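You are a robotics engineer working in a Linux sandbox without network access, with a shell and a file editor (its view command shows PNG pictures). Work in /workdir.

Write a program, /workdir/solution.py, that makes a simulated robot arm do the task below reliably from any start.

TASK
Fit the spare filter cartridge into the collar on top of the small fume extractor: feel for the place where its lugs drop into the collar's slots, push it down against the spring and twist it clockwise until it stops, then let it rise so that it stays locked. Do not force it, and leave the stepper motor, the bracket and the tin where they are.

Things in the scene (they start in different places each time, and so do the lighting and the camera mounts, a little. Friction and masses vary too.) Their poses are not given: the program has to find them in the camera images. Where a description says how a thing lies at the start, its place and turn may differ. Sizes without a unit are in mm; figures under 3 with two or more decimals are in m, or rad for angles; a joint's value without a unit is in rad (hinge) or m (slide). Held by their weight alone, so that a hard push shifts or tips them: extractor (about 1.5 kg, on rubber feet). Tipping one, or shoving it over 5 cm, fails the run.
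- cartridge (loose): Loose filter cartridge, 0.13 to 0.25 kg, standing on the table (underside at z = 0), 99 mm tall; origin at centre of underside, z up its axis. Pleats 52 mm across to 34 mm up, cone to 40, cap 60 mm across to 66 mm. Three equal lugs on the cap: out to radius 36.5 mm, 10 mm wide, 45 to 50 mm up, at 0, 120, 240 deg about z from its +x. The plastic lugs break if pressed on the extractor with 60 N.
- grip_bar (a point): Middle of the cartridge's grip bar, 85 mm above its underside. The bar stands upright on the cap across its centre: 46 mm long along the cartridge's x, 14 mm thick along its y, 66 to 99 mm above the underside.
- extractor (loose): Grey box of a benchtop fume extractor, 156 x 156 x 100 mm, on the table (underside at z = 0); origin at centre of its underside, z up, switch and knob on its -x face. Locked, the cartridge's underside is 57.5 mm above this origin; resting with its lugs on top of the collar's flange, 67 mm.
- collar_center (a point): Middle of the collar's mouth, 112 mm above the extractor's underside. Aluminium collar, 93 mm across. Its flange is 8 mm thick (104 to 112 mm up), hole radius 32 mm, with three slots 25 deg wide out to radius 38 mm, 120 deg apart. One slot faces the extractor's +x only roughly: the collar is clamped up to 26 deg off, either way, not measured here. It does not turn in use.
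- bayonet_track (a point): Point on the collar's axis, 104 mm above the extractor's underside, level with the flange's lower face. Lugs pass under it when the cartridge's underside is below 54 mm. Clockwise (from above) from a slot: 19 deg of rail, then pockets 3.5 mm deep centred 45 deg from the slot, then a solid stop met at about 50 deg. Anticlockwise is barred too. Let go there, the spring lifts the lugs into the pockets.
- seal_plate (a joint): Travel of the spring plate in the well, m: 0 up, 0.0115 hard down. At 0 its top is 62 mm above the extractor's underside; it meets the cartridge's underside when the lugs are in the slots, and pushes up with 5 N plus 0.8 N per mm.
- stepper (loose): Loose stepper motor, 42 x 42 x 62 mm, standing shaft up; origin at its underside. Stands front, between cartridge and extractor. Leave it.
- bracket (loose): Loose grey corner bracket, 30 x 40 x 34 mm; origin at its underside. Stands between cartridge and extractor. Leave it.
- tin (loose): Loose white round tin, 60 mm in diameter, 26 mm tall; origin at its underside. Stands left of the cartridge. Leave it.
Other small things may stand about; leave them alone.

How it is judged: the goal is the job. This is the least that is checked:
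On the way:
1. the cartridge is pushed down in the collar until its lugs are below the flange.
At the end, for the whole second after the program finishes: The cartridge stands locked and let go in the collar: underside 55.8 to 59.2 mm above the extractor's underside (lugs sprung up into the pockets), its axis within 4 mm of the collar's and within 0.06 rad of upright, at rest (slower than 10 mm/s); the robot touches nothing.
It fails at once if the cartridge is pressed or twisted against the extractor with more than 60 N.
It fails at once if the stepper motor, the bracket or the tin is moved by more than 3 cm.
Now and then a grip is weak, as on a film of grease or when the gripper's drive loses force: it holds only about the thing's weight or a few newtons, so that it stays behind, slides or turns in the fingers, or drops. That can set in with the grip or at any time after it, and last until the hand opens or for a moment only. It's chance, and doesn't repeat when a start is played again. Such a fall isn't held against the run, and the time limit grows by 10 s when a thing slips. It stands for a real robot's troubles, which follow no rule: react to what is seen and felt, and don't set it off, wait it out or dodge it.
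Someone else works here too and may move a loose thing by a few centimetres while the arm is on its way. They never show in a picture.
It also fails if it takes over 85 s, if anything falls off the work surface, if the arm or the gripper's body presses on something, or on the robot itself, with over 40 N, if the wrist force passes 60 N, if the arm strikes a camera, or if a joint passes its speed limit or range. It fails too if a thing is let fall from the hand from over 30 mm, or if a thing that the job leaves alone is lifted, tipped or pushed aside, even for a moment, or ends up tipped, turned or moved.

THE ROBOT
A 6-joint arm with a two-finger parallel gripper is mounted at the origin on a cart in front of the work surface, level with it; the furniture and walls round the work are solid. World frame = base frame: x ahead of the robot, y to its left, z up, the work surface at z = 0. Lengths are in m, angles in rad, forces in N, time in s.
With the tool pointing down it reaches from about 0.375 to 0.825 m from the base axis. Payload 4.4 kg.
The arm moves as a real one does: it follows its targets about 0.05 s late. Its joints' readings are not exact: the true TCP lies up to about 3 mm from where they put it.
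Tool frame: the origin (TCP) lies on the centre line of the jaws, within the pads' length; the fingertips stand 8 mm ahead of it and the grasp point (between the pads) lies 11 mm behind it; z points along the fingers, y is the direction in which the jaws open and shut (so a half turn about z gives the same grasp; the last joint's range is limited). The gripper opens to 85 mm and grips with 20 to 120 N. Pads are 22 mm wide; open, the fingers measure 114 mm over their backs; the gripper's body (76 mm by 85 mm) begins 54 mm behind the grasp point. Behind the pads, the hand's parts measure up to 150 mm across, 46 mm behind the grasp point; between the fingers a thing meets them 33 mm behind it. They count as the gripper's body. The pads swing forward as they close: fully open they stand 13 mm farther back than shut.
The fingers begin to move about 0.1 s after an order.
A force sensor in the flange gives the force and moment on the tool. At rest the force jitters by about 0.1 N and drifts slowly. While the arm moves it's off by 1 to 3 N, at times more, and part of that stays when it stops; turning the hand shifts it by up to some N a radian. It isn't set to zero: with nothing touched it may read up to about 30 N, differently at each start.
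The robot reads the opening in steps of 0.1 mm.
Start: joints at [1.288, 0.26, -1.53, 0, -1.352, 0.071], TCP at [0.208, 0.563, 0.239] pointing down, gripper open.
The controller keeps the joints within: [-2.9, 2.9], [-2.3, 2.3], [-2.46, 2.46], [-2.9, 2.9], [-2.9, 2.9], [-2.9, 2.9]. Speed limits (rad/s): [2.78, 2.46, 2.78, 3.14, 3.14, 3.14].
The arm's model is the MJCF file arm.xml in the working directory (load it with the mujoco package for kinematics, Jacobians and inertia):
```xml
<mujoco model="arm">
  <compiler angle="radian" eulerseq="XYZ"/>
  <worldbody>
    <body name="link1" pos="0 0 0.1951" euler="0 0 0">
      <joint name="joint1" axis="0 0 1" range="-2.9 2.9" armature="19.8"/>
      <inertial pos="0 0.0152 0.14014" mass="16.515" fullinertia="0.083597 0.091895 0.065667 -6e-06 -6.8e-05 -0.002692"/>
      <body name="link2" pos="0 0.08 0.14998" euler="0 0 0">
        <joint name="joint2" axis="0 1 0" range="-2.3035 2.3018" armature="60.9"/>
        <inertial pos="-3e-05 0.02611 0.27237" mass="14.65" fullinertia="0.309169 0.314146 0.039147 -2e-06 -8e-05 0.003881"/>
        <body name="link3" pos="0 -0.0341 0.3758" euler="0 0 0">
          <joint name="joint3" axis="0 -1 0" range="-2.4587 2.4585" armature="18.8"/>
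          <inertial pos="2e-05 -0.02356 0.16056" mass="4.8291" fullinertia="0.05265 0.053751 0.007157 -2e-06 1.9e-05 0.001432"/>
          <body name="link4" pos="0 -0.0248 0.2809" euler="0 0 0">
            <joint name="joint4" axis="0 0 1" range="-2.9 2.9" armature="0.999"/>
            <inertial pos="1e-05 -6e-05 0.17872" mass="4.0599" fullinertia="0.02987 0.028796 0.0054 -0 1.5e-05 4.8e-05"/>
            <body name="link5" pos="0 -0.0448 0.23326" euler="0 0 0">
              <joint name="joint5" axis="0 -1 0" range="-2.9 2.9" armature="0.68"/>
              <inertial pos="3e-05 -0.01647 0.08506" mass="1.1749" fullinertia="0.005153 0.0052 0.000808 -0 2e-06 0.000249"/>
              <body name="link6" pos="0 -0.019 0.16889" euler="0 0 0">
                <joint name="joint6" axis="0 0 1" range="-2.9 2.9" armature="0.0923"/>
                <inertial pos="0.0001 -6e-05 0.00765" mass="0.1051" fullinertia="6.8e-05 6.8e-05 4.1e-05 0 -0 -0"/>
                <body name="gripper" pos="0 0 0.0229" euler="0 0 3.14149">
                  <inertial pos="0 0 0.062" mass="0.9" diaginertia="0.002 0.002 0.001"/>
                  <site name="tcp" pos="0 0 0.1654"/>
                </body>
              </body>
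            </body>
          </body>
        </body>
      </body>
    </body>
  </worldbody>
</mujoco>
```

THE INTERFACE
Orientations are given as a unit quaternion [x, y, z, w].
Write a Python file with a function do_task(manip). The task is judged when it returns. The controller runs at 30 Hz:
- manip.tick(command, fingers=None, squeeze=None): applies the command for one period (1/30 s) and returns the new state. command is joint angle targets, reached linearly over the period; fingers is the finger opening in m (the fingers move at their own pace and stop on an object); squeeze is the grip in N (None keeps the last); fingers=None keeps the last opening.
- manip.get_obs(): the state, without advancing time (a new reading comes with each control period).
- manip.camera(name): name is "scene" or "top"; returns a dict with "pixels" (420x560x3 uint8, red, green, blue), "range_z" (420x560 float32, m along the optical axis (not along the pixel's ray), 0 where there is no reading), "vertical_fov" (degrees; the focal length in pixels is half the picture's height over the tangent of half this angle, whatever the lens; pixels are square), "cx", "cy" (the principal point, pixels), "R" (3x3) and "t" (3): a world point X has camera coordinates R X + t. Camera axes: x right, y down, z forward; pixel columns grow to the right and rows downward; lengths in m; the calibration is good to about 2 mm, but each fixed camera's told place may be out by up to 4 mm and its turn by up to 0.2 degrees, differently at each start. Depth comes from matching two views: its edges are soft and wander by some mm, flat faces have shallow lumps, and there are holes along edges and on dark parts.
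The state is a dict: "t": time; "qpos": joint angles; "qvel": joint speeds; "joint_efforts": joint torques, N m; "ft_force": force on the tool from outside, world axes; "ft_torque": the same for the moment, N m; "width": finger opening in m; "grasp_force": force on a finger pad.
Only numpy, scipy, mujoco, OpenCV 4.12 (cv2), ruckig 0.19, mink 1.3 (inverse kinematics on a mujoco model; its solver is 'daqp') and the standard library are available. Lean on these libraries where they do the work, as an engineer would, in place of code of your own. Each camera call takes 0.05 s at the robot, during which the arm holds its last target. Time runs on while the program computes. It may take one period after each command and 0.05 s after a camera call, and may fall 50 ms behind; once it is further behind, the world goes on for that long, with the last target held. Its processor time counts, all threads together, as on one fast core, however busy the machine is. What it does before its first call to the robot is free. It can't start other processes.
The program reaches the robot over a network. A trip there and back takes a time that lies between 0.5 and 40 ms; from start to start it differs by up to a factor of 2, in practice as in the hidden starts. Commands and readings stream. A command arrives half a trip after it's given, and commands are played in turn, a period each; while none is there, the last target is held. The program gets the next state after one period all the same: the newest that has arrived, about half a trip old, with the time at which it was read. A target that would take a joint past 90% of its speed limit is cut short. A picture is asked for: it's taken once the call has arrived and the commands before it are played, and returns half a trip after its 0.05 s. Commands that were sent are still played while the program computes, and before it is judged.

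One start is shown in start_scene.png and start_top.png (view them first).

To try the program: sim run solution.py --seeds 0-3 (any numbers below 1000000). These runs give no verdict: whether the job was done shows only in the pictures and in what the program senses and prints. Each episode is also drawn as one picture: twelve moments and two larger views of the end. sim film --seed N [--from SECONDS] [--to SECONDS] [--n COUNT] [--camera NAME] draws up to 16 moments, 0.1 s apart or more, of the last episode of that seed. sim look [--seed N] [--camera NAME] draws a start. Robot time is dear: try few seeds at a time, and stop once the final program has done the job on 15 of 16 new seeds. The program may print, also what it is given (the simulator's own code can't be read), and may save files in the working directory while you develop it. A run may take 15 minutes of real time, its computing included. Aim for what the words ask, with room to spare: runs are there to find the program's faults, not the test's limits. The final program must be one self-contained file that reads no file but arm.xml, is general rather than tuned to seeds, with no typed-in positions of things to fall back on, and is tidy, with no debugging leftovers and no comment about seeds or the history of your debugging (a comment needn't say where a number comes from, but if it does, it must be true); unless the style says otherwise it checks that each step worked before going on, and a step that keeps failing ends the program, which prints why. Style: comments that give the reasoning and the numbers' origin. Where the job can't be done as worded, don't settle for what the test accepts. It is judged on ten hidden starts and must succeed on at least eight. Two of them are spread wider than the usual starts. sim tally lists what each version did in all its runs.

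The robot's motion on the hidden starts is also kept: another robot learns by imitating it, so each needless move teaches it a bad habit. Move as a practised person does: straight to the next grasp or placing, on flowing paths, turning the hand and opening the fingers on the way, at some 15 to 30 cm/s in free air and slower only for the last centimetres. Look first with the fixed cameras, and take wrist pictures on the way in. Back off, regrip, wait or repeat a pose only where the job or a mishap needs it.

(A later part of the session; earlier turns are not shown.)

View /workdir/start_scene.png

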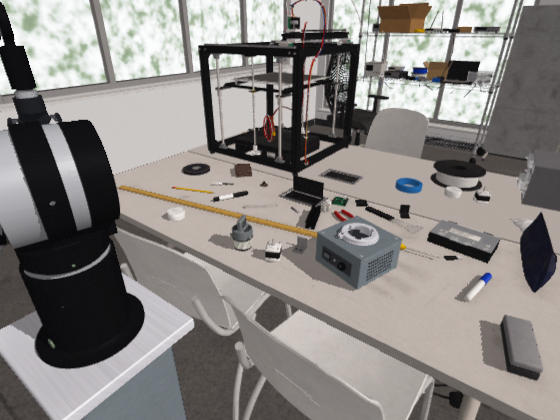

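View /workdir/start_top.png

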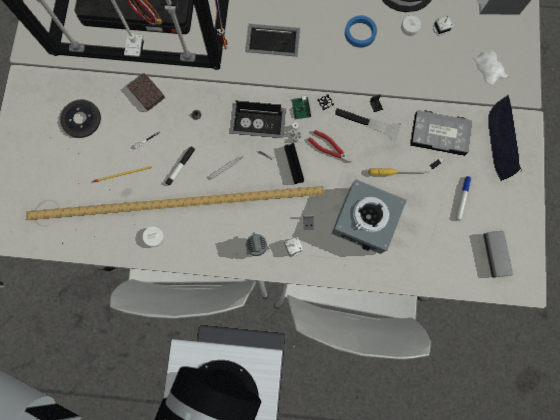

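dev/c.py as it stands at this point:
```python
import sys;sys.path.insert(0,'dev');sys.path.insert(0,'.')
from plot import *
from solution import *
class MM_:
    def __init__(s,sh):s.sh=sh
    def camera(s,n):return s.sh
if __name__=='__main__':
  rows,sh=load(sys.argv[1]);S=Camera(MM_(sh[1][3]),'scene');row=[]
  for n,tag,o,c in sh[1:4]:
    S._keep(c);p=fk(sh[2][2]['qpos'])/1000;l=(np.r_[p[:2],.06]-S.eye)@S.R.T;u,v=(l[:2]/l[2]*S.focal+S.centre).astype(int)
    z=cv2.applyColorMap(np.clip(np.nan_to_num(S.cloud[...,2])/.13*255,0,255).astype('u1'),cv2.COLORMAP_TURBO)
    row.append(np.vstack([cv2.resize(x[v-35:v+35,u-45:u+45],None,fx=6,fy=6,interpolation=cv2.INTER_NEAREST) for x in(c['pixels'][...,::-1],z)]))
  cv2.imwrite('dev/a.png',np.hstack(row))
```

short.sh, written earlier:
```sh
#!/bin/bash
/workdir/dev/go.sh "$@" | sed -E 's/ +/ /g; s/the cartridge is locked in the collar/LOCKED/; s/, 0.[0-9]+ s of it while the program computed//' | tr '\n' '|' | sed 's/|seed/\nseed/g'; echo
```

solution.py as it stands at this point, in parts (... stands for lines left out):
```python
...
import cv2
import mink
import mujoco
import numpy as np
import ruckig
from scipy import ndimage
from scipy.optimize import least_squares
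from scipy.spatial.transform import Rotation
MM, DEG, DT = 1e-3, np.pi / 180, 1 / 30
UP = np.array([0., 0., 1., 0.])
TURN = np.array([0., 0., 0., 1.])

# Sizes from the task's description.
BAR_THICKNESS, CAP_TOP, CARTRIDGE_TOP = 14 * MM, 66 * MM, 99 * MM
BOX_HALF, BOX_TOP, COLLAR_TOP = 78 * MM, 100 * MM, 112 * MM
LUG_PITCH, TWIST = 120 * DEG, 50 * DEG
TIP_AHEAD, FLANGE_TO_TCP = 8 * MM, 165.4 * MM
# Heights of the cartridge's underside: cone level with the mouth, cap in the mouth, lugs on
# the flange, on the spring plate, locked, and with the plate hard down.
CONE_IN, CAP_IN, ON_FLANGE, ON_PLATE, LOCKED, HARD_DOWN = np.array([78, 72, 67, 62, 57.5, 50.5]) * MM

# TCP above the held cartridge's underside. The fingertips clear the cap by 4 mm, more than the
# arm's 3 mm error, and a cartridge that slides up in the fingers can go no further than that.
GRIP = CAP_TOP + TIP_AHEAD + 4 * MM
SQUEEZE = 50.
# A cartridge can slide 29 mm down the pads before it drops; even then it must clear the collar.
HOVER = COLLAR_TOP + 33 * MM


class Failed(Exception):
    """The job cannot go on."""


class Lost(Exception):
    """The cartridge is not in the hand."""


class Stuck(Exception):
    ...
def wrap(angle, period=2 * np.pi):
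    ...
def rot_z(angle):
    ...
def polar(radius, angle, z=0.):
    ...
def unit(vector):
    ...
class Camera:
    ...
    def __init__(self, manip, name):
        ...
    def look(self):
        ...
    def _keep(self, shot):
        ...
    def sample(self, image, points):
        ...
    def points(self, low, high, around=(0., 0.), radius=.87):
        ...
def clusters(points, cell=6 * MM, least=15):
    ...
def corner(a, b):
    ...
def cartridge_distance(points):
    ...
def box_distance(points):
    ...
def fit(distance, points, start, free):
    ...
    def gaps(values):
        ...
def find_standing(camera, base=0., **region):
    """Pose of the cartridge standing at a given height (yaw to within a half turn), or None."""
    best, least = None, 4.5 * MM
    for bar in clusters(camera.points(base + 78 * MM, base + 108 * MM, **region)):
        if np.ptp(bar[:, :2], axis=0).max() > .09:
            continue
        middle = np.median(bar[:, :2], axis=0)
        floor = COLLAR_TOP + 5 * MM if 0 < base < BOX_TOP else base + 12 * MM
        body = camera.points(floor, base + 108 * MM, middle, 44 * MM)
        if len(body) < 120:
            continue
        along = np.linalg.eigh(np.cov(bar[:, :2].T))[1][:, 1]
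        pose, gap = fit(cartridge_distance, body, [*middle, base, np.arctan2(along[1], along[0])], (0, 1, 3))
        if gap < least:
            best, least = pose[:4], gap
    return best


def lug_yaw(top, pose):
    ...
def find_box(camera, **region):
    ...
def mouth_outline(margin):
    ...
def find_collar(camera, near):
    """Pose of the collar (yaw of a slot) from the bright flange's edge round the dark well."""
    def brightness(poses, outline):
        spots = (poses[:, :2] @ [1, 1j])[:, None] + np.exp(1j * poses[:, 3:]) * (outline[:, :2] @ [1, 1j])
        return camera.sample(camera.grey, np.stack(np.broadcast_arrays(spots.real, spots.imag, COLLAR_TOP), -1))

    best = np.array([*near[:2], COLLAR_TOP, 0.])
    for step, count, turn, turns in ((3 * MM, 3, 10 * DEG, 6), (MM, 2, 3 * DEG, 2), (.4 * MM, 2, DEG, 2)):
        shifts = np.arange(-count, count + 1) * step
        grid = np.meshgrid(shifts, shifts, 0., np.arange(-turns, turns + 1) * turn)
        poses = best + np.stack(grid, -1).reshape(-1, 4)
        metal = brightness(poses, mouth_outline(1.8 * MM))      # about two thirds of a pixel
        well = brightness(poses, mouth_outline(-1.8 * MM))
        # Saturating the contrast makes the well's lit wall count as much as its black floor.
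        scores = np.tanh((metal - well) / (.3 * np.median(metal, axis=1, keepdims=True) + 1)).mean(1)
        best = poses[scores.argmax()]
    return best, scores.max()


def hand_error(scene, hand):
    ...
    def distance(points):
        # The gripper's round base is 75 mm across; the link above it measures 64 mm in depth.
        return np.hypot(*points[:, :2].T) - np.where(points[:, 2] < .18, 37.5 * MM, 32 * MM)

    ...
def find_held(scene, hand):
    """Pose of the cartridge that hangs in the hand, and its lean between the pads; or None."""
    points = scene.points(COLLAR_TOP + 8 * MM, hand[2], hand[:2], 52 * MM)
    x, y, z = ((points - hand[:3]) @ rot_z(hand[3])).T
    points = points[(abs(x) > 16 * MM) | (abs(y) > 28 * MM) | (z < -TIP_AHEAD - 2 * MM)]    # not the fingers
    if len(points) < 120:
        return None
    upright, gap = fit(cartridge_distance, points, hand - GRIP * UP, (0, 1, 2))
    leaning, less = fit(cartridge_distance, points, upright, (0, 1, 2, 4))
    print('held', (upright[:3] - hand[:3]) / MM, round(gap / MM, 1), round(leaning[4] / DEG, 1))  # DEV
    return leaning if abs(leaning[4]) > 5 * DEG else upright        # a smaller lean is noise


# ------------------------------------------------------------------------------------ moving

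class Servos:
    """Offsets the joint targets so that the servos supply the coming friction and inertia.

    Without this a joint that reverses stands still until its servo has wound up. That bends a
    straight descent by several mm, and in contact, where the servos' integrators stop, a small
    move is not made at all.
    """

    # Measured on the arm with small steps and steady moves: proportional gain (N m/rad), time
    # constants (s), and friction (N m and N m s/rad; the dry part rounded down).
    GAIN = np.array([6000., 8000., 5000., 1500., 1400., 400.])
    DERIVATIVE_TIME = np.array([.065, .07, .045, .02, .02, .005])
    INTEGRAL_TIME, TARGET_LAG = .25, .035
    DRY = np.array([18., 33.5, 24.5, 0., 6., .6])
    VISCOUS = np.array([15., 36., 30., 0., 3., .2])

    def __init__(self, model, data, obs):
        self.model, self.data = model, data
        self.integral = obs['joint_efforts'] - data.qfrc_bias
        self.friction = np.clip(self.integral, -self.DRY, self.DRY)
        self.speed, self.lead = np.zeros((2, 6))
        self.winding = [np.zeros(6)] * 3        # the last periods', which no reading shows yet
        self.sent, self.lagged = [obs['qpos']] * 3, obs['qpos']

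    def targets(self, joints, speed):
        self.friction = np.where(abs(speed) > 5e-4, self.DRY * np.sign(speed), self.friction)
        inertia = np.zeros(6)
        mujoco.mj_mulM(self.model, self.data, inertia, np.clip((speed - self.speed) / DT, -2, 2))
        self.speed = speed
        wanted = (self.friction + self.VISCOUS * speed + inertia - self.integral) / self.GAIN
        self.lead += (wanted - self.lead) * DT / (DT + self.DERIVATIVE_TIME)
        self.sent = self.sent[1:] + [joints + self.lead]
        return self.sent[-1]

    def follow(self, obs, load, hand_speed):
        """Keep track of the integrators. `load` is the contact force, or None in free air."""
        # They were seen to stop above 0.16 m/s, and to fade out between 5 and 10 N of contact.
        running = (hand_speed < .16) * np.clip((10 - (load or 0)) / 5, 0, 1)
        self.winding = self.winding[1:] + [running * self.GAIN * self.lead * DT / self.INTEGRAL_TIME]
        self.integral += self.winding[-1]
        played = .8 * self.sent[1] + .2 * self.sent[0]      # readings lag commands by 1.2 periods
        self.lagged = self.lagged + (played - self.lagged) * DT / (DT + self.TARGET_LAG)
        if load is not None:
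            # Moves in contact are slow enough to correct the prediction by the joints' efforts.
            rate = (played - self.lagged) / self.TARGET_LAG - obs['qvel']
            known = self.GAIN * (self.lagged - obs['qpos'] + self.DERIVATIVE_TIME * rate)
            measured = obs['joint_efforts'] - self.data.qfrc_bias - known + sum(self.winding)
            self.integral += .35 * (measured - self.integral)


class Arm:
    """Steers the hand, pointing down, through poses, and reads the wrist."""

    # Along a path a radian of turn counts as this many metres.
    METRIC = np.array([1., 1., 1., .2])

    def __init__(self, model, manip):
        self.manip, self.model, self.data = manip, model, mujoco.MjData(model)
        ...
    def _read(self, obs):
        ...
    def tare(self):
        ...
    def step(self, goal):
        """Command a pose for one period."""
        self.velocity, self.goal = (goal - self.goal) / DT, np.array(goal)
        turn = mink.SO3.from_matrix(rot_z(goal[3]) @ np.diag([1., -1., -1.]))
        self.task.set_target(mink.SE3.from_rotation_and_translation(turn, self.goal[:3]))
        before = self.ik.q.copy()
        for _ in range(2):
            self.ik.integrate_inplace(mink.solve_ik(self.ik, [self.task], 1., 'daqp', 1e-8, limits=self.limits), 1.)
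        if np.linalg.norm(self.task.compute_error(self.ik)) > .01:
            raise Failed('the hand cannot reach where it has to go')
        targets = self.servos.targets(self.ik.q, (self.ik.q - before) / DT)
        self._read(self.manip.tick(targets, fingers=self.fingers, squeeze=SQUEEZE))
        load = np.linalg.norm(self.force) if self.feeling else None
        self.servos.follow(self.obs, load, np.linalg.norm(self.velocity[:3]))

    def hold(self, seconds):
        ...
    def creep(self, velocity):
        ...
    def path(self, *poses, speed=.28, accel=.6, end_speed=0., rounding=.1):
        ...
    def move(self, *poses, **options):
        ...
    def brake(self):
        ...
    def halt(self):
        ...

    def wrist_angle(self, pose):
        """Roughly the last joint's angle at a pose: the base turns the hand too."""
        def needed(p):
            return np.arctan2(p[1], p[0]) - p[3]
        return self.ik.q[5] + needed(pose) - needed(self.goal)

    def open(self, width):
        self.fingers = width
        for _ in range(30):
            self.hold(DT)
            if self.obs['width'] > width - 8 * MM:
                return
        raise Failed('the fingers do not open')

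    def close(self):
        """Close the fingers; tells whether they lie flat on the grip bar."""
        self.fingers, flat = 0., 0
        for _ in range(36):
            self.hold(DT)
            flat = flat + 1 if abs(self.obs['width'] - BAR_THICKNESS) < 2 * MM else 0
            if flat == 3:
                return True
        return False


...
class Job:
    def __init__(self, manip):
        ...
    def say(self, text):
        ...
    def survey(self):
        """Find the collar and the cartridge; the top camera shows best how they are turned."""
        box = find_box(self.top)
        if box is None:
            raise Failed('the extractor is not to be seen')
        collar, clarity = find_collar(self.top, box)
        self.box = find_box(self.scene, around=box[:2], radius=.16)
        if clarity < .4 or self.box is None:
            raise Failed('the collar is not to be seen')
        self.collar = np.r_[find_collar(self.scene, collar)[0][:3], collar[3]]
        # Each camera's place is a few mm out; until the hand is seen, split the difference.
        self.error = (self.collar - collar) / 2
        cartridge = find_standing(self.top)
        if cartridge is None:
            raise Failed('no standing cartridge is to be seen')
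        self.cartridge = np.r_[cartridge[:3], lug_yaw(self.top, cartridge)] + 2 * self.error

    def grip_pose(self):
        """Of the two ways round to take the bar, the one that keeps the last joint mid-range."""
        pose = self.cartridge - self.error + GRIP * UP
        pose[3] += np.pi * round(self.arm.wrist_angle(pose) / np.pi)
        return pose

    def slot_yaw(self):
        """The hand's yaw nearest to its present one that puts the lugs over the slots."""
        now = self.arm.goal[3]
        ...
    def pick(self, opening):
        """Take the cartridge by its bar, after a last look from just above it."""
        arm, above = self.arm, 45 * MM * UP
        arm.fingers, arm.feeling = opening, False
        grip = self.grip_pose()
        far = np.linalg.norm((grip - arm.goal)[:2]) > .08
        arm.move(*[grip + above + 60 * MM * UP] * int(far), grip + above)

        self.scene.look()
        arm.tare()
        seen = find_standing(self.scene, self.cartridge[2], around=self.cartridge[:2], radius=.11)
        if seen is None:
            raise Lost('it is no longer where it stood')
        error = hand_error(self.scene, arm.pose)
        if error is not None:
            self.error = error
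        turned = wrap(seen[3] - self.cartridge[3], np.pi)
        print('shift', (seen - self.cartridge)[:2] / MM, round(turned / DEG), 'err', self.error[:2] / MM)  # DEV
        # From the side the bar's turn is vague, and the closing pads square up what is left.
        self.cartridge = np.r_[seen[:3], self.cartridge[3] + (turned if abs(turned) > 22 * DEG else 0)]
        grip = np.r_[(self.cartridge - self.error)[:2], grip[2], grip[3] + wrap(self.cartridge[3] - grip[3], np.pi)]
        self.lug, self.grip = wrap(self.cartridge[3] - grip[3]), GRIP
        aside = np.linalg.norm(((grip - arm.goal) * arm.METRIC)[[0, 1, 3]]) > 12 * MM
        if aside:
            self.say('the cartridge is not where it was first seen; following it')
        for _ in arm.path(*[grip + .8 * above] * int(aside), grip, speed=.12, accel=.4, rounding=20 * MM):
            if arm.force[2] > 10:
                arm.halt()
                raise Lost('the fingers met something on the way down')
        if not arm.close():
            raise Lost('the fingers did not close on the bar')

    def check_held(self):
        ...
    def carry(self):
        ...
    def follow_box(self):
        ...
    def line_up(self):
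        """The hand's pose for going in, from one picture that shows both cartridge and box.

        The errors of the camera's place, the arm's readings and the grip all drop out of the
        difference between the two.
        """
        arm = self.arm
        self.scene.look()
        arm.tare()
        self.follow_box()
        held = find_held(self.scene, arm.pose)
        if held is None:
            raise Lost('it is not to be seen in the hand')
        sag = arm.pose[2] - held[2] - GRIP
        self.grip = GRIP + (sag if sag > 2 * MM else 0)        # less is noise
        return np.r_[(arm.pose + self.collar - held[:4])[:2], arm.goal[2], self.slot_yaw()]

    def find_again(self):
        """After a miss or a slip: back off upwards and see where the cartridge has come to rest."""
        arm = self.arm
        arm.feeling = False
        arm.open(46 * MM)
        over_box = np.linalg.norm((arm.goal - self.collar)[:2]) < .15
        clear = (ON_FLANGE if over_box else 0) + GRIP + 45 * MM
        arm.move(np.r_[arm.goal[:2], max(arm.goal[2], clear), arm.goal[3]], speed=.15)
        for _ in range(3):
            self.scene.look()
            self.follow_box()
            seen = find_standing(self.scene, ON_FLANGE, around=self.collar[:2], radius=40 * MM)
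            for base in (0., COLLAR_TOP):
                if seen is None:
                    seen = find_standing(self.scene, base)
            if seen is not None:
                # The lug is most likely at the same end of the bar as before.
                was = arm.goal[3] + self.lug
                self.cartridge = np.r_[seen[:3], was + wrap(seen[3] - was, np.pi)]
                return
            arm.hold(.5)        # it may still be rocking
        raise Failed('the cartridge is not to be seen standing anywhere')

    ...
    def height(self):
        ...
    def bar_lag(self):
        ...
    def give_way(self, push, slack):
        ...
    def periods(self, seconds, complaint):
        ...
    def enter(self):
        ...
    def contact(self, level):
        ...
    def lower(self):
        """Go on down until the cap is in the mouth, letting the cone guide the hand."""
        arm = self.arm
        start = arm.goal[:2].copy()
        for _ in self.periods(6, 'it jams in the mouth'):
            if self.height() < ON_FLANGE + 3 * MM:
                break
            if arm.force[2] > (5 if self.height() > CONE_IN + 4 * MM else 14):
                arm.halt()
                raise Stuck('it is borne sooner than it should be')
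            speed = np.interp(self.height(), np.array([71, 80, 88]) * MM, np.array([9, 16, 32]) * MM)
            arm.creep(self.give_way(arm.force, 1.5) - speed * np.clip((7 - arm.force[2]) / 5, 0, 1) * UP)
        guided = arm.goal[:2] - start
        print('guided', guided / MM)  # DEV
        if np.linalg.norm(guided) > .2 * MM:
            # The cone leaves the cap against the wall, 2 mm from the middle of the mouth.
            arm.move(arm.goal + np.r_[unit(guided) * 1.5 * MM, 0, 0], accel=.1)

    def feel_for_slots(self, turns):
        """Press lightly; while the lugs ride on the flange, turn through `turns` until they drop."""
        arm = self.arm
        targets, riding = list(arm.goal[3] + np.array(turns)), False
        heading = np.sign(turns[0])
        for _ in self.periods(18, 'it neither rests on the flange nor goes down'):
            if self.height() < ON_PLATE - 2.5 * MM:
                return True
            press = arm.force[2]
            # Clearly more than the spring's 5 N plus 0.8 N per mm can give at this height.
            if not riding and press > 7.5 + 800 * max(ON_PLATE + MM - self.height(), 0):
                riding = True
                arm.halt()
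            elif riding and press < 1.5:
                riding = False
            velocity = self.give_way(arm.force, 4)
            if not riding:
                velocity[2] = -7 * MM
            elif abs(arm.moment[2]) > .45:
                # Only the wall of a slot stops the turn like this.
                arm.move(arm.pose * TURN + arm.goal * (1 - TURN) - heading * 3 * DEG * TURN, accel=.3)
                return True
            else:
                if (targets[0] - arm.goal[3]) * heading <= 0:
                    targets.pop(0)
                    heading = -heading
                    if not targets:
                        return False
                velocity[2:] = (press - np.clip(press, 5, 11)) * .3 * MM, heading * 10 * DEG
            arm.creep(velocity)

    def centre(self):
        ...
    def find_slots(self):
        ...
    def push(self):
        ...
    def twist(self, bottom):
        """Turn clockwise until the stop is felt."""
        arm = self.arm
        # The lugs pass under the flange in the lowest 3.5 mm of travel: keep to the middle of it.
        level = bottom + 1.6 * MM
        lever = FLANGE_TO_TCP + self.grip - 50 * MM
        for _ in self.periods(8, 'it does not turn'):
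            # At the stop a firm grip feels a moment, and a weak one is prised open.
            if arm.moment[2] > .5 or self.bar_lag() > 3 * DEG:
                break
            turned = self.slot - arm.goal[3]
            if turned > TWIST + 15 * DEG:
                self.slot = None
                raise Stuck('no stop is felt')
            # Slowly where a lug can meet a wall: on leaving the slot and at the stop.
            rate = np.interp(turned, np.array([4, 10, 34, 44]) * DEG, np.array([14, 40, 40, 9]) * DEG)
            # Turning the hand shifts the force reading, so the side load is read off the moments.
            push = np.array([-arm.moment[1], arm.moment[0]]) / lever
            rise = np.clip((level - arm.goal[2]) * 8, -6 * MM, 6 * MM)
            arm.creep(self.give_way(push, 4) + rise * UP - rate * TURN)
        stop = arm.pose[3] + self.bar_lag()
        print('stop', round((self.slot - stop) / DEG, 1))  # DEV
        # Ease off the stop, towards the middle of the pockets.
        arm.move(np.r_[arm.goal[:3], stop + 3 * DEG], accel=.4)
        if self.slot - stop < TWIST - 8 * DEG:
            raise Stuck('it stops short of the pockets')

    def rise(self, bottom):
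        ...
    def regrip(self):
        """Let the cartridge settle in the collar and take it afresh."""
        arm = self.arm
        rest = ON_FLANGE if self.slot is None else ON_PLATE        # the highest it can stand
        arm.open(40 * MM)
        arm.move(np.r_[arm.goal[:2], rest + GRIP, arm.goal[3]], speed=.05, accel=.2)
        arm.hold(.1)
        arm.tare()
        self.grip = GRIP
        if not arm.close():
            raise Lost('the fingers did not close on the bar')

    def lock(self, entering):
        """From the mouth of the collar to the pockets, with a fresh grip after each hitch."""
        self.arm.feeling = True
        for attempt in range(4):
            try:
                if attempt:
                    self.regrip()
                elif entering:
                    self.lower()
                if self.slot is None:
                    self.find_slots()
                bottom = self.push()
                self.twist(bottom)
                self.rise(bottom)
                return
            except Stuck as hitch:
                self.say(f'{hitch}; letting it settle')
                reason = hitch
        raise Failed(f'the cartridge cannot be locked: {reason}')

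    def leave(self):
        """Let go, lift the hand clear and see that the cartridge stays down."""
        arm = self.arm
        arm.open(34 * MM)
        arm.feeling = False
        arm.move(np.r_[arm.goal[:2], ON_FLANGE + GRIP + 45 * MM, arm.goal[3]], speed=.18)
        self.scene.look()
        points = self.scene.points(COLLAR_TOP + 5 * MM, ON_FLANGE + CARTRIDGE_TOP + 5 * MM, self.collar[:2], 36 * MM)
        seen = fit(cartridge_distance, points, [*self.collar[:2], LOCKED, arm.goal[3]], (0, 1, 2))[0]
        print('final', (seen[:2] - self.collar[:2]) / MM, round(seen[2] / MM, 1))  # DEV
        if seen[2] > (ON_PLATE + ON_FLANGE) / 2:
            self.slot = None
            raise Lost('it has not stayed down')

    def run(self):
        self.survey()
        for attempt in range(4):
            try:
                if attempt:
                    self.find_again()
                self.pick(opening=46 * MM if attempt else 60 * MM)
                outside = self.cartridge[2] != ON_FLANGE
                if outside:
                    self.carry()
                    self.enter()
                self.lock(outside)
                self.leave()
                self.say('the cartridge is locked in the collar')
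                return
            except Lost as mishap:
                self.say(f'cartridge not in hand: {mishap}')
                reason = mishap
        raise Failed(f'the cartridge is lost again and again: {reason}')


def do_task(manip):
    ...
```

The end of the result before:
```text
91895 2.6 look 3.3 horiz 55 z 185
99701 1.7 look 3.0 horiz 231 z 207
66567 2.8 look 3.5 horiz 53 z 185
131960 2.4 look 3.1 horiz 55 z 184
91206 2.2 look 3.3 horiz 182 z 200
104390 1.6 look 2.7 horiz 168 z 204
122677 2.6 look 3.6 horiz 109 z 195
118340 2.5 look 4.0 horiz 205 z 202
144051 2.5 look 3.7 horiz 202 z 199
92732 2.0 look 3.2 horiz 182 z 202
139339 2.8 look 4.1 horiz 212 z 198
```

```bash
cd /workdir; python - <<'E'
s=open('solution.py').read()
def rep(a,b):
    global s
    assert s.count(a)==1,(a,s.count(a)); s=s.replace(a,b)
rep('''        along = np.linalg.eigh(np.cov(bar[:, :2].T))[1][:, 1]
        pose, gap = fit(cartridge_distance, body, [*middle, base, np.arctan2(along[1], along[0])], (0, 1, 3))
''','''        # Place the round body first, then try the bar all round before refining both.
        pose = fit(cartridge_distance, body, [*middle, base, 0.], (0, 1))[0]
        upper = body[body[:, 2] > base + CAP_TOP + 5 * MM] - pose[:3]
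        pose[3] = min(np.arange(0, 180, 12) * DEG,
                      key=lambda yaw: np.minimum(abs(cartridge_distance(upper @ rot_z(yaw))), 8 * MM).sum())
        pose, gap = fit(cartridge_distance, body, pose, (0, 1, 3))
''')
rep('''HOVER = COLLAR_TOP + 33 * MM
''','''HOVER = COLLAR_TOP + 33 * MM
# From this far above the grip the fingers do not hide the bar from the scene camera, which
# looks down at about 25 degrees.
LOOK = 70 * MM
''')
rep("arm, above = self.arm, 45 * MM * UP","arm, above = self.arm, LOOK * UP")
rep("[grip + above + 60 * MM * UP]","[grip + above + 45 * MM * UP]")
rep("[grip + .8 * above] * int(aside), grip, speed=.12, accel=.4, rounding=20 * MM","[grip + above / 2] * int(aside), grip, speed=.14, accel=.45, rounding=25 * MM")
rep("clear = (ON_FLANGE if over_box else 0) + GRIP + 45 * MM","clear = (ON_FLANGE if over_box else 0) + GRIP + LOOK")
rep('''    def open(self, width):
        self.fingers = width
        for _ in range(30):
            self.hold(DT)
            if self.obs['width'] > width - 8 * MM:
                return
''','''    def open(self, width):
        """Open the fingers to at least `width`, and well clear of whatever they hold."""
        self.fingers = min(max(width, self.obs['width'] + 18 * MM), 85 * MM)
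        for _ in range(30):
            self.hold(DT)
            if self.obs['width'] > self.fingers - 8 * MM:
                return
''')
rep('''        self.fingers, flat = 0., 0
        for _ in range(36):
            self.hold(DT)
            flat = flat + 1 if abs(self.obs['width'] - BAR_THICKNESS) < 2 * MM else 0
            if flat == 3:
                return True
        return False
''','''        self.fingers, flat = 0., 0
        for _ in range(27):
            self.hold(DT)
            flat = flat + 1 if abs(self.obs['width'] - BAR_THICKNESS) < 2 * MM else 0
            if flat == 3:
                return True
        return False
''')
open('solution.py','w').write(s)
E
cat > dev/y.py <<'E'
import sys,glob;sys.path.insert(0,'dev');sys.path.insert(0,'.')
from c import *
import time
for f in sorted(glob.glob('dev/log*.pkl')):
    rows,sh=load(f[7:-4]);T=Camera(MM_(sh[0][3]),'top');S=Camera(MM_(sh[1][3]),'scene')
    a=find_standing(T);b=find_standing(S);S._keep(sh[2][3]);t=time.time();c=find_standing(S,around=a[:2],radius=.11);t=time.time()-t
    print(f[7:-4],'%.0f %.0f'%(wrap(b[3]-a[3],np.pi)/DEG,wrap(c[3]-a[3],np.pi)/DEG),'(%.0fms)'%(t*1000),end=' | ')
E
OMP_NUM_THREADS=1 python dev/y.py
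cat > dev/hk_drop.py <<'E'

_st={'n':0,'done':False}
def HOOK(tag,g,fingers,squeeze,o):
    if tag=='carry' and not _st['done']:
        _st.setdefault('y0',g[1]);_st.setdefault('fr',[.04,.12,.2,.3][int(abs(o['ft_torque'][0]*1e6))%4])
        if _st['y0']-g[1]>_st['fr']: _st['done']=True;_st['n']=8;print('drop at',_st['fr'],o['t'])
    if _st['n']>0: _st['n']-=1;return .018,squeeze
    return fingers,squeeze
E
dev/short.sh 18; dev/short.sh 30-33 dev/hk_drop.py
```

```text
103732 -3 -3 (14ms) | 104390 -5 -5 (9ms) | 105043 -0 -8 (15ms) | 106145 1 2 (16ms) | 112988 -4 -3 (13ms) | 113922 6 0 (19ms) | 114147 1 2 (17ms) | 118340 4 3 (15ms) | 121253 4 2 (15ms) | 122677 3 7 (16ms) | 122987 -1 -1 (17ms) | 123046 -0 -3 (15ms) | 127981 2 1 (14ms) | 128708 -10 -3 (14ms) | 131960 -4 -0 (17ms) | 134248 -1 -14 (14ms) | 134815 9 6 (14ms) | 139339 -3 -3 (14ms) | 144051 -1 -8 (16ms) | 66567 -0 -1 (16ms) | 79453 -2 2 (15ms) | 91206 14 9 (19ms) | 91895 5 -1 (17ms) | 92044 -4 -3 (16ms) | 92732 9 5 (16ms) | 94041 14 14 (16ms) | 94688 2 -1 (15ms) | 99701 3 -4 (15ms) | seed 18: ran (19.74 s)| peaks : {'wrist_N': 25.32, 'joint_speed': 0.22}; upsets: ['cartridge was moved 35 mm at 2.6 s']| shift [30. 15.2] -5 err [-2.8 -8.1]| 3.5 s the cartridge is not where it was first seen; following it| box [-0.2 0. 0. -0.3]| held [ -5.4 -5. -79.5] 1.9 -1.1| guided [0. 0.]| slot turn 0.0| bottom 48.1| stop 51.6| final [-0.4 -0. ] 56.2| 18.4 s LOCKED| log 122677 minF 49 |1 run|
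seed 30: ran (23.92 s)| peaks : {'wrist_N': 23.69, 'joint_speed': 0.23}| shift [-3.1 -0.8] -3 err [0.8 0.4]| drop at 0.04 6.3083| 7.0 s cartridge not in hand: it slipped out of the fingers| box [ 0.2 0.6 0. -0.1]| shift [0.2 0.4] -1 err [-0.1 -0.1]| box [ 0.1 -0.3 0. -0.1]| held [ -1.6 1.2 -78.5] 1.7 1.1| guided [0. 0.]| slot turn 0.0| bottom 50.1| stop 49.1| final [-0.8 -1.2] 57.3| 22.5 s LOCKED| log 114756 minF 0 low grip 6.4-7.4 n=30
seed 31: ran (11.3 s)| peaks : {'wrist_N': 2.69, 'joint_speed': 0.27}; upsets: ['cartridge was moved 18 mm at 3.1 s']| shift [-4.2 20.6] -4 err [0.2 0.9]| 4.1 s the cartridge is not where it was first seen; following it| drop at 0.2 7.175| 7.8 s cartridge not in hand: it slipped out of the fingers| box [ 0. -0.4 0. -0.2]| box [ 0.3 -0.2 0. -0.5]| box [-0.2 -0.2 0. -0.8]| Stopped: the cartridge is not to be seen standing anywhere| log 77380 minF 0 low grip 7.3-10.0 n=75
seed 32: ran (9.73 s)| peaks : {'wrist_N': 3.22, 'joint_speed': 0.2}| shift [-4. -3.4] 2 err [-2.5 0.3]| drop at 0.12 5.6| 6.3 s cartridge not in hand: it slipped out of the fingers| box [-0.6 -0.5 0. 0. ]| box [-0.3 -0.4 0. 0. ]| box [-0.5 -0.2 0. 0.3]| Stopped: the cartridge is not to be seen standing anywhere| log 110787 minF 0 low grip 5.7-8.4 n=75
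seed 33: ran (10.38 s)| peaks : {'wrist_N': 14.9, 'joint_speed': 0.24}; upsets: ['cartridge was moved 18 mm at 2.1 s']| shift [14.3 -0.1] -3 err [-0.1 -4.8]| 2.9 s the cartridge is not where it was first seen; following it| drop at 0.3 6.2667| 6.9 s cartridge not in hand: it slipped out of the fingers| box [-0. 0.8 0. 0.2]| box [-0.2 0.6 0. 0.4]| box [-0.3 0.4 0. 0.2]| Stopped: the cartridge is not to be seen standing anywhere| log 147150 minF 0 low grip 6.4-9.1 n=75|4 run|
```

```bash
cd /workdir; python - <<'E'
import glob,cv2,os,numpy as np
ims=[]
for s in(31,32,33):
    f=max(glob.glob(f'pics/film_*_{s}.png'),key=os.path.getmtime);ims.append(cv2.imread(f)[675:])
cv2.imwrite('dev/a.png',np.vstack(ims))
E
```

View /workdir/dev/a.png

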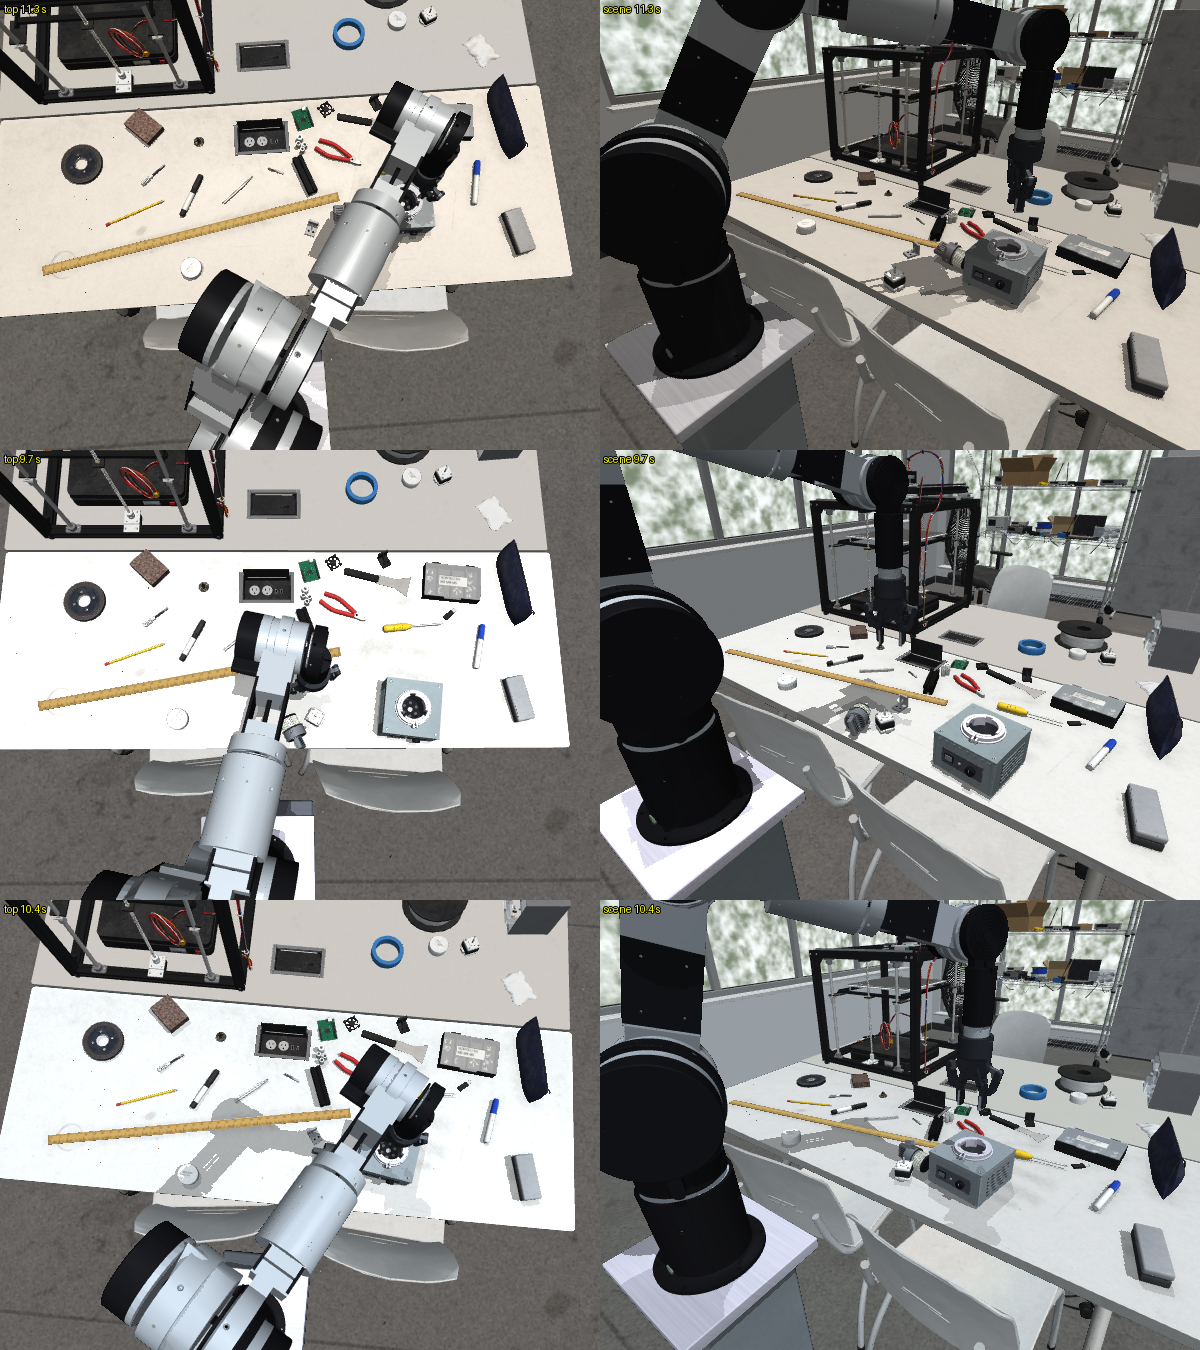

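```bash
cd /workdir; cat > dev/inj.py <<'E'

def _aim(dx,dy,dyaw):
    o=Job.line_up
    def f(self):
        a=o(self);print('INJ',dx,dy,dyaw);return a+[dx*MM,dy*MM,0,dyaw*DEG]
    Job.line_up=f
def _moved():
    o=Job.survey
    def f(self):
        o(self);d=np.array([.025,-.025,0,.15]);self.box=self.box+d;self.collar=self.collar+d;print('INJ moved')
    Job.survey=f
def _drop(tagw,z):
    st={'n':0,'done':False}
    def H(tag,g,fingers,squeeze,o):
        if tag==tagw and not st['done'] and g[2]<z: st['done']=True;st['n']=10;print('INJ drop')
        if st['n']>0: st['n']-=1;return .02,squeeze
        return fingers,squeeze
    globals()['HOOK']=H
E
cat > dev/inj.sh <<'E'
#!/bin/bash
# seed, statement
cd /workdir; (cat dev/inj.py; echo "$2") > dev/i.py; dev/short.sh $1 dev/i.py | sed 's/|1 run|//'
E
chmod +x dev/inj.sh
dev/inj.sh 40 '_aim(3,-2.5,0)'; dev/inj.sh 41 '_aim(-6,7,0)'; dev/inj.sh 42 '_aim(0,0,-7)'; dev/inj.sh 43 '_aim(1,1,60)'; dev/inj.sh 44 '_moved();_drop("lower",.172)'
```

```text
seed 40: ran (21.65 s)| peaks : {'wrist_N': 22.63, 'joint_speed': 0.36}| shift [-4. 0.7] -1 err [0.5 2. ]| box [-0.1 -0.3 0. -0.2]| held [ 1.1 0.6 -78.2] 1.9 0.7| INJ 3 -2.5 0| guided [-1.5 0.9]| slot turn 0.0| bottom 50.0| stop 50.5| final [-1.1 -0.7] 58.9| 20.3 s LOCKED| log 167610 minF 49 
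seed 41: ran (20.74 s)| peaks : {'wrist_N': 26.05, 'joint_speed': 0.23}; upsets: ['cartridge was moved 15 mm at 2.0 s']| shift [ -0.1 -14.9] -8 err [ 2. -0.7]| 3.2 s the cartridge is not where it was first seen; following it| box [ 0.5 -0.2 0. -0.2]| held [ 0.1 -2.2 -78.4] 2.0 -1.2| INJ -6 7 0| 8.3 s the cartridge landed on the rim| guided [ 1.2 -1.7]| slot turn 0.0| bottom 50.1| stop 49.9| final [-2. -0.8] 59.8| 19.4 s LOCKED| log 112728 minF 49 
seed 42: ran (20.05 s)| peaks : {'wrist_N': 25.68, 'joint_speed': 0.26}| shift [-3.3 -3.1] 2 err [ 1.8 -0.5]| box [-0.2 -0.2 0. 0.2]| held [ -1.4 -0.5 -77.2] 1.7 -0.2| INJ 0 0 -7| guided [0. 0.]| slot turn 4.7| bottom 49.8| stop 46.9| final [-0.4 1.3] 58.8| 18.7 s LOCKED| log 155328 minF 51 
seed 43: ran (39.21 s)| peaks : {'wrist_N': 25.76, 'joint_speed': 0.38}| shift [-6.3 0.5] 1 err [ 0.1 -0. ]| box [-0.2 -0.1 0. 0.1]| held [ 1.3 0.5 -76.9] 1.8 -2.8| INJ 1 1 60| guided [-0.3 -0.7]| 16.2 s the lugs do not drop; centring the cap and searching further| walls [540.8 536.6]| walls [-360.1 -364.5]| slot turn -59.4| bottom 49.9| stop 51.3| final [-2.8 -2. ] 58.6| 37.8 s LOCKED| log 95484 minF 50 
seed 44: ran (24.72 s)| peaks : {'wrist_N': 28.3, 'joint_speed': 0.33}| INJ moved| shift [-5.1 0.3] -3 err [-0.7 -1.8]| box [-25. 24.5 0. -8.6]| 7.9 s the extractor has been moved| held [ -1.5 -1.7 -77.5] 1.7 -2.4| INJ drop| 15.6 s it jams in the mouth; letting it settle| slot turn 0.0| bottom 55.6| stop 50.2| final [-1.5 -1.2] 58.1| 23.3 s LOCKED| log 93122 minF 0 low grip 10.1-17.0 n=51
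```

```bash
cd /workdir; cat > dev/o.py <<'E'
import sys,glob;sys.path.insert(0,'dev');sys.path.insert(0,'.')
from c import *
R=[]
for f in sorted(glob.glob('dev/log*.pkl')):
    rows,sh=load(f[7:-4]);S=Camera(MM_(sh[1][3]),'scene');S._keep(sh[2][3]);p=fk(sh[2][2]['qpos'])/1000
    v=unit(p[:2]-S.eye[:2]);left=np.array([-v[1],v[0]]);d=np.arange(0,.4,.005)
    X=np.c_[p[:2]+d[:,None]*left,np.full(len(d),.06)];dep=S.sample(sh[2][3]['range_z'],X);ex=(X-S.eye)@S.R[2]
    b=np.flatnonzero((dep<ex-.25)&(dep>0.3)&(d>.05));R.append((d[b[0]] if len(b) else 9,p[0],p[1],*fk(sh[-1][2]['qpos'])[:2]/1000))
R=np.array(sorted(R));np.set_printoptions(precision=3,suppress=True);print(R[:8]);print(R.min(0),R.max(0))
m=R[:,0]<1;print(np.linalg.lstsq(np.c_[np.ones(m.sum()),R[m,1:3]],R[m,0],rcond=None)[0])
E
python dev/o.py
```

```text
[[ 0.055  0.437 -0.154  0.483 -0.407]
 [ 0.06   0.423 -0.013  0.441 -0.314]
 [ 0.06   0.466  0.004  0.435 -0.398]
 [ 0.065  0.521  0.032  0.47  -0.473]
 [ 0.09   0.47   0.09   0.525 -0.458]
 [ 0.125  0.414  0.159  0.553 -0.376]
 [ 0.125  0.465  0.197  0.491 -0.397]
 [ 0.13   0.499 -0.031  0.434 -0.432]]
[ 0.055  0.401 -0.154  0.432 -0.523] [ 9.     0.522  0.197  0.579 -0.146]
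[-0.133  0.821 -0.225]
```

```bash
cd /workdir; cat >> dev/o.py <<'E'
L=[]
for f in sorted(glob.glob('dev/log*.pkl')):
    rows,sh=load(f[7:-4]);p=fk(sh[2][2]['qpos']);L.append((p[1]-1.3*p[0],sh[2][3]['pixels'][60:330,:400,::-1],p[:2]))
L.sort(key=lambda a:-a[0]);print([a[2] for a in L[:4]+L[-2:]])
I=[cv2.resize(a[1],None,fx=1.5,fy=1.5) for a in L[:4]+L[-2:]];cv2.imwrite('dev/a.png',np.vstack([np.hstack(I[:3]),np.hstack(I[3:])]))
E
python dev/o.py | tail -1
```

View /workdir/dev/a.png

```text
[array([403.545, 162.787]), array([401.06 , 159.091]), array([413.869, 158.919]), array([465.077, 196.718]), array([515.11 , -53.475]), array([ 456.772, -136.898])]
```

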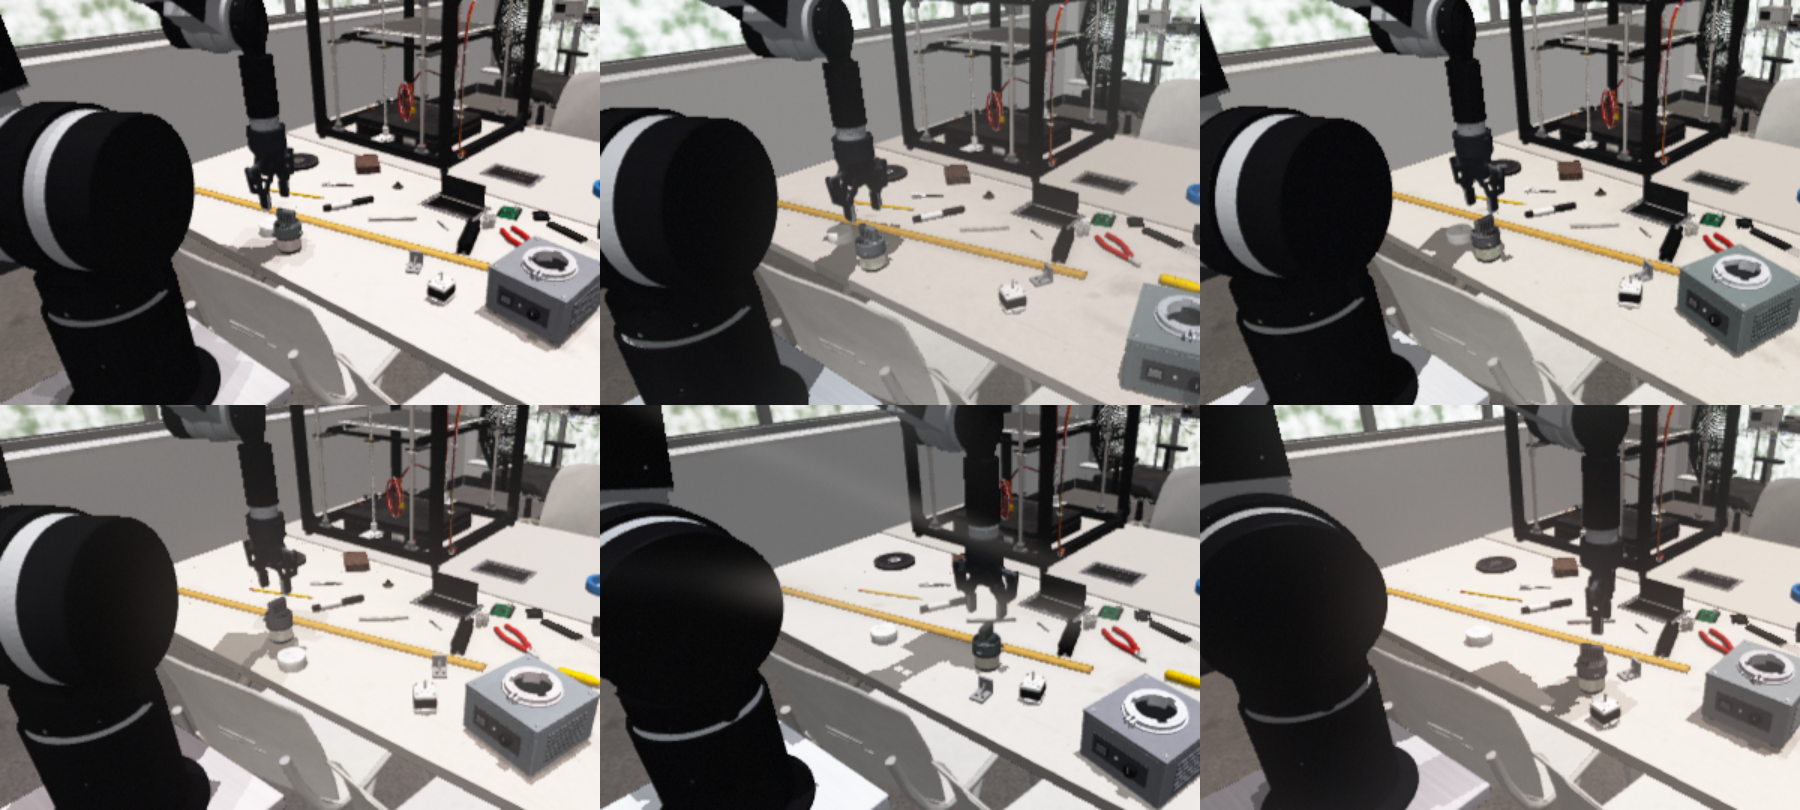

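```bash
cd /workdir; python - <<'E'
s=open('solution.py').read()
def rep(a,b):
    global s
    assert s.count(a)==1,(a,s.count(a)); s=s.replace(a,b)
rep("best, least = None, 4.5 * MM","best, least = None, 5 * MM       # true fits leave 1.5 to 3.7 mm")
rep("((3 * MM, 3, 10 * DEG, 6)","((3 * MM, 3, 10 * DEG, 6)")
rep("find_collar(self.scene, collar)[0]","find_collar(self.scene, self.box)[0]")
rep("# The gripper's round base is 75 mm across; the link above it measures 64 mm in depth.","# In the depth pictures the gripper's base is about 75 mm across, the link above it 64.")
rep('''    METRIC = np.array([1., 1., 1., .2])
''','''    METRIC = np.array([1., 1., 1., .2])
    # Turning the hand was seen to shift the wrist's zero by up to about this per radian (N, N m).
    DRIFT = np.array([8., 8., 0., .3, .3, .45])
''')
rep('''        self._read(self.manip.tick(targets''','''        if self.feeling:
            # A load that grows no faster than the drift can is taken for drift.
            most = self.DRIFT * abs(self.velocity[3]) * DT
            self.zero += np.clip(np.r_[self.force, self.moment], -most, most)
        self._read(self.manip.tick(targets''')
rep("arm.moment[2] > .5 or","arm.moment[2] > .4 or")
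rep("abs(arm.moment[2]) > .45","abs(arm.moment[2]) > .4")
rep('''        pose = self.cartridge - self.error + GRIP * UP
        pose[3] += np.pi * round(self.arm.wrist_angle(pose) / np.pi)
        return pose
''','''        pose = self.cartridge - self.error + GRIP * UP
        if self.in_collar():        # there the hand is turned the right way round already
            pose[3] = self.arm.goal[3] + wrap(pose[3] - self.arm.goal[3], np.pi)
        else:
            pose[3] += np.pi * round(self.arm.wrist_angle(pose) / np.pi)
        return pose
''')
rep('''    def grip_pose(self):''','''    def in_collar(self):
        """Whether the cartridge was in the collar, not on the table, when last seen standing."""
        return self.cartridge[2] > 0

    def grip_pose(self):''')
rep("outside = self.cartridge[2] != ON_FLANGE","outside = not self.in_collar()")
rep("floor = COLLAR_TOP + 5 * MM if 0 < base < BOX_TOP else base + 12 * MM","floor = COLLAR_TOP + 5 * MM if base else 12 * MM")
rep('''"""Pose of the cartridge standing at a given height (yaw to within a half turn), or None."""''','''"""Pose (yaw to within a half turn) of the cartridge on the table or in the collar, or None."""''')
rep('''            for base in (0., COLLAR_TOP):
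                if seen is None:
                    seen = find_standing(self.scene, base)
''','''            if seen is None:
                seen = find_standing(self.scene)
''')
rep("raise Failed('the cartridge is not to be seen standing anywhere')","raise Failed('the cartridge is not to be seen standing; it has probably fallen over')")
rep('''            raise Lost('it is not to be seen in the hand')
''','''            # The fingers feel it all the same, and it was taken by its middle.
            held = np.r_[arm.pose + self.error - GRIP * UP, 0.]
''')
rep('''        return np.r_[(arm.pose + self.collar - held[:4])[:2], arm.goal[2], self.slot_yaw()]''','''        yaw = arm.goal[3] + wrap(self.collar[3] - self.lug - arm.goal[3], LUG_PITCH)
        return np.r_[(arm.pose + self.collar - held[:4])[:2], arm.goal[2], yaw]''')
rep('''        start = arm.goal[:2].copy()
''','''        start, loaded = arm.goal[:2].copy(), 0.
''')
rep('''            if arm.force[2] > (5 if self.height() > CONE_IN + 4 * MM else 14):
''','''            loaded = loaded + DT if arm.force[2] > 5 else 0.
            # Only the cone may bear it here, and only until the hand has given way.
            if loaded > (0 if self.height() > CONE_IN + 4 * MM else 1) or arm.force[2] > 16:
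''')
rep('''        arm.move(np.r_[arm.goal[:2], rest + GRIP, arm.goal[3]], speed=.05, accel=.2)
        arm.hold(.1)
''','''        for _ in arm.path(np.r_[arm.goal[:2], rest + GRIP, arm.goal[3]], speed=.025, accel=.2):
            if arm.force[2] > 8 and arm.velocity[2] < 0:        # fingertips on the cap
                arm.halt()
                arm.move(arm.goal + 4 * MM * UP, speed=.025)
                break
        arm.hold(.1)
''')
rep('''        raise Failed(f'the cartridge cannot be locked: {reason}')

    def leave(self):
        """Let go, lift the hand clear and see that the cartridge stays down."""
        arm = self.arm
        arm.open(34 * MM)
        arm.feeling = False
        arm.move(np.r_[arm.goal[:2], ON_FLANGE + GRIP + 45 * MM, arm.goal[3]], speed=.18)
        self.scene.look()
''','''        self.let_go()
        raise Failed(f'the cartridge cannot be locked: {reason}')

    def let_go(self):
        arm = self.arm
        arm.open(34 * MM)
        arm.feeling = False
        arm.move(np.r_[arm.goal[:2], ON_FLANGE + GRIP + 45 * MM, arm.goal[3]], speed=.18)

    def check_locked(self):
        """Let go, only the pockets keep the cartridge below the spring plate's resting level."""
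        self.scene.look()
''')
rep("[*self.collar[:2], LOCKED, arm.goal[3]], (0, 1, 2))[0]","[*self.collar[:2], LOCKED, self.arm.goal[3]], (0, 1, 2))[0]")
rep('''        if seen[2] > (ON_PLATE + ON_FLANGE) / 2:
''','''        self.say(f'its underside is seen {seen[2] / MM:.1f} mm up')
        if seen[2] > ON_PLATE - .5 * MM:        # this height reads 0.6 mm high, give or take 1 mm
''')
rep("                self.leave()\n","                self.let_go()\n                self.check_locked()\n")
rep("        print('stop', round((self.slot - stop) / DEG, 1))  # DEV\n","        self.say(f'stop felt {(self.slot - stop) / DEG:.0f} degrees from the slots')\n")
rep("CONE_IN, CAP_IN, ON_FLANGE, ON_PLATE, LOCKED, HARD_DOWN = np.array([78, 72, 67, 62, 57.5, 50.5]) * MM","CONE_IN, ON_FLANGE, ON_PLATE, LOCKED, HARD_DOWN = np.array([78, 67, 62, 57.5, 50.5]) * MM")
rep('''cone level with the mouth, cap in the mouth, lugs on
# the flange, on the spring plate,''','''cone level with the mouth, lugs on the flange,
# on the spring plate,''')
open('solution.py','w').write(s)
E
cat >> dev/inj.py <<'E'
def _weak(tagw,sq):
    st={'on':False,'done':False}
    def H(tag,g,fingers,squeeze,o):
        if tag==tagw and not st['done']: st['on']=st['done']=True;print('INJ weak')
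        if fingers>0: st['on']=False
        return (fingers,sq) if st['on'] else (fingers,squeeze)
    globals()['HOOK']=H
def _stuck():
    o=Job.twist;st=[0]
    def f(self,b):
        if st[0]==0:
            st[0]=1;self.arm.move(self.arm.goal+[0,0,.0016,-20*DEG],accel=.3);raise Stuck('INJ')
        o(self,b)
    Job.twist=f
E
dev/inj.sh 45 '_weak("push",8)'; dev/inj.sh 46 '_weak("carry",8);_aim(0,0,10)'; dev/inj.sh 47 '_drop("enter",.205)'; dev/inj.sh 48 '_stuck();_aim(-1.7,0.5,0)'
```

```text
seed 45: ran (20.45 s)| peaks : {'wrist_N': 26.02, 'joint_speed': 0.31}| shift [-4.2 1.4] 5 err [-2. 5.5]| 4.9 s the grip has gone slack; setting the cartridge down to take it afresh| box [-0. 0.7 0. 0.3]| held [ -2.3 3.3 -81.8] 1.7 -0.3| guided [ 0. -0.]| slot turn 0.0| INJ weak| bottom 50.8| 16.9 s stop felt 50 degrees from the slots| final [-1.6 -0.4] 58.3| 19.1 s its underside is seen 58.3 mm up| 19.1 s LOCKED| log 105472 minF 0 low grip 4.8-19.1 n=75
seed 46: ran (32.37 s)| peaks : {'wrist_N': 22.07, 'joint_speed': 0.34}| shift [ 1.1 -2.6] -2 err [-1.2 -7.2]| INJ weak| box [-0.2 0.1 0. 0.2]| held [ -3.3 -2.7 -78.7] 1.8 -1.7| INJ 0 0 10| guided [0. 0.]| 14.1 s the lugs do not drop; centring the cap and searching further| walls [476.3 472.7]| walls [-429.9 -434.2]| slot turn -5.4| bottom 49.9| 28.8 s stop felt 54 degrees from the slots| final [1. 0.1] 57.5| 31.0 s its underside is seen 57.5 mm up| 31.0 s LOCKED| log 92549 minF 0 low grip 30.1-31.0 n=29
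seed 47: ran (21.44 s)| peaks : {'wrist_N': 25.12, 'joint_speed': 0.23}| shift [-3.7 -0.8] 4 err [-4. 1.7]| box [-0.4 -0.1 0. 0.2]| held [ -2.9 0.7 -78. ] 2.0 0.8| INJ drop| 9.6 s cartridge not in hand: it slipped out of the fingers| box [-0.1 -0. 0. 0.2]| shift [-0.3 -0. ] 0 err [-3. 1.]| slot turn -1.3| bottom 55.4| 17.9 s stop felt 50 degrees from the slots| final [0.5 0. ] 58.6| 20.0 s its underside is seen 58.6 mm up| 20.0 s LOCKED| log 126514 minF 0 low grip 9.0-20.0 n=79
seed 48: ran (21.87 s)| peaks : {'wrist_N': 49.31, 'joint_speed': 0.22}; upsets: ['cartridge was moved 16 mm at 1.7 s']| shift [7.3 7.2] 0 err [-1.1 -3.1]| 2.8 s the cartridge is not where it was first seen; following it| box [-0. 0.2 0. 0.2]| held [ -0.5 -0.6 -77.9] 1.6 -1.0| INJ -1.7 0.5 0| guided [0. 0.]| slot turn 0.0| bottom 49.9| 14.5 s INJ; letting it settle| bottom 58.0| 18.4 s stop felt 51 degrees from the slots| final [-0.6 -1.1] 57.8| 20.5 s its underside is seen 57.8 mm up| 20.5 s LOCKED| log 80862 minF 0 low grip 14.7-20.5 n=67
```

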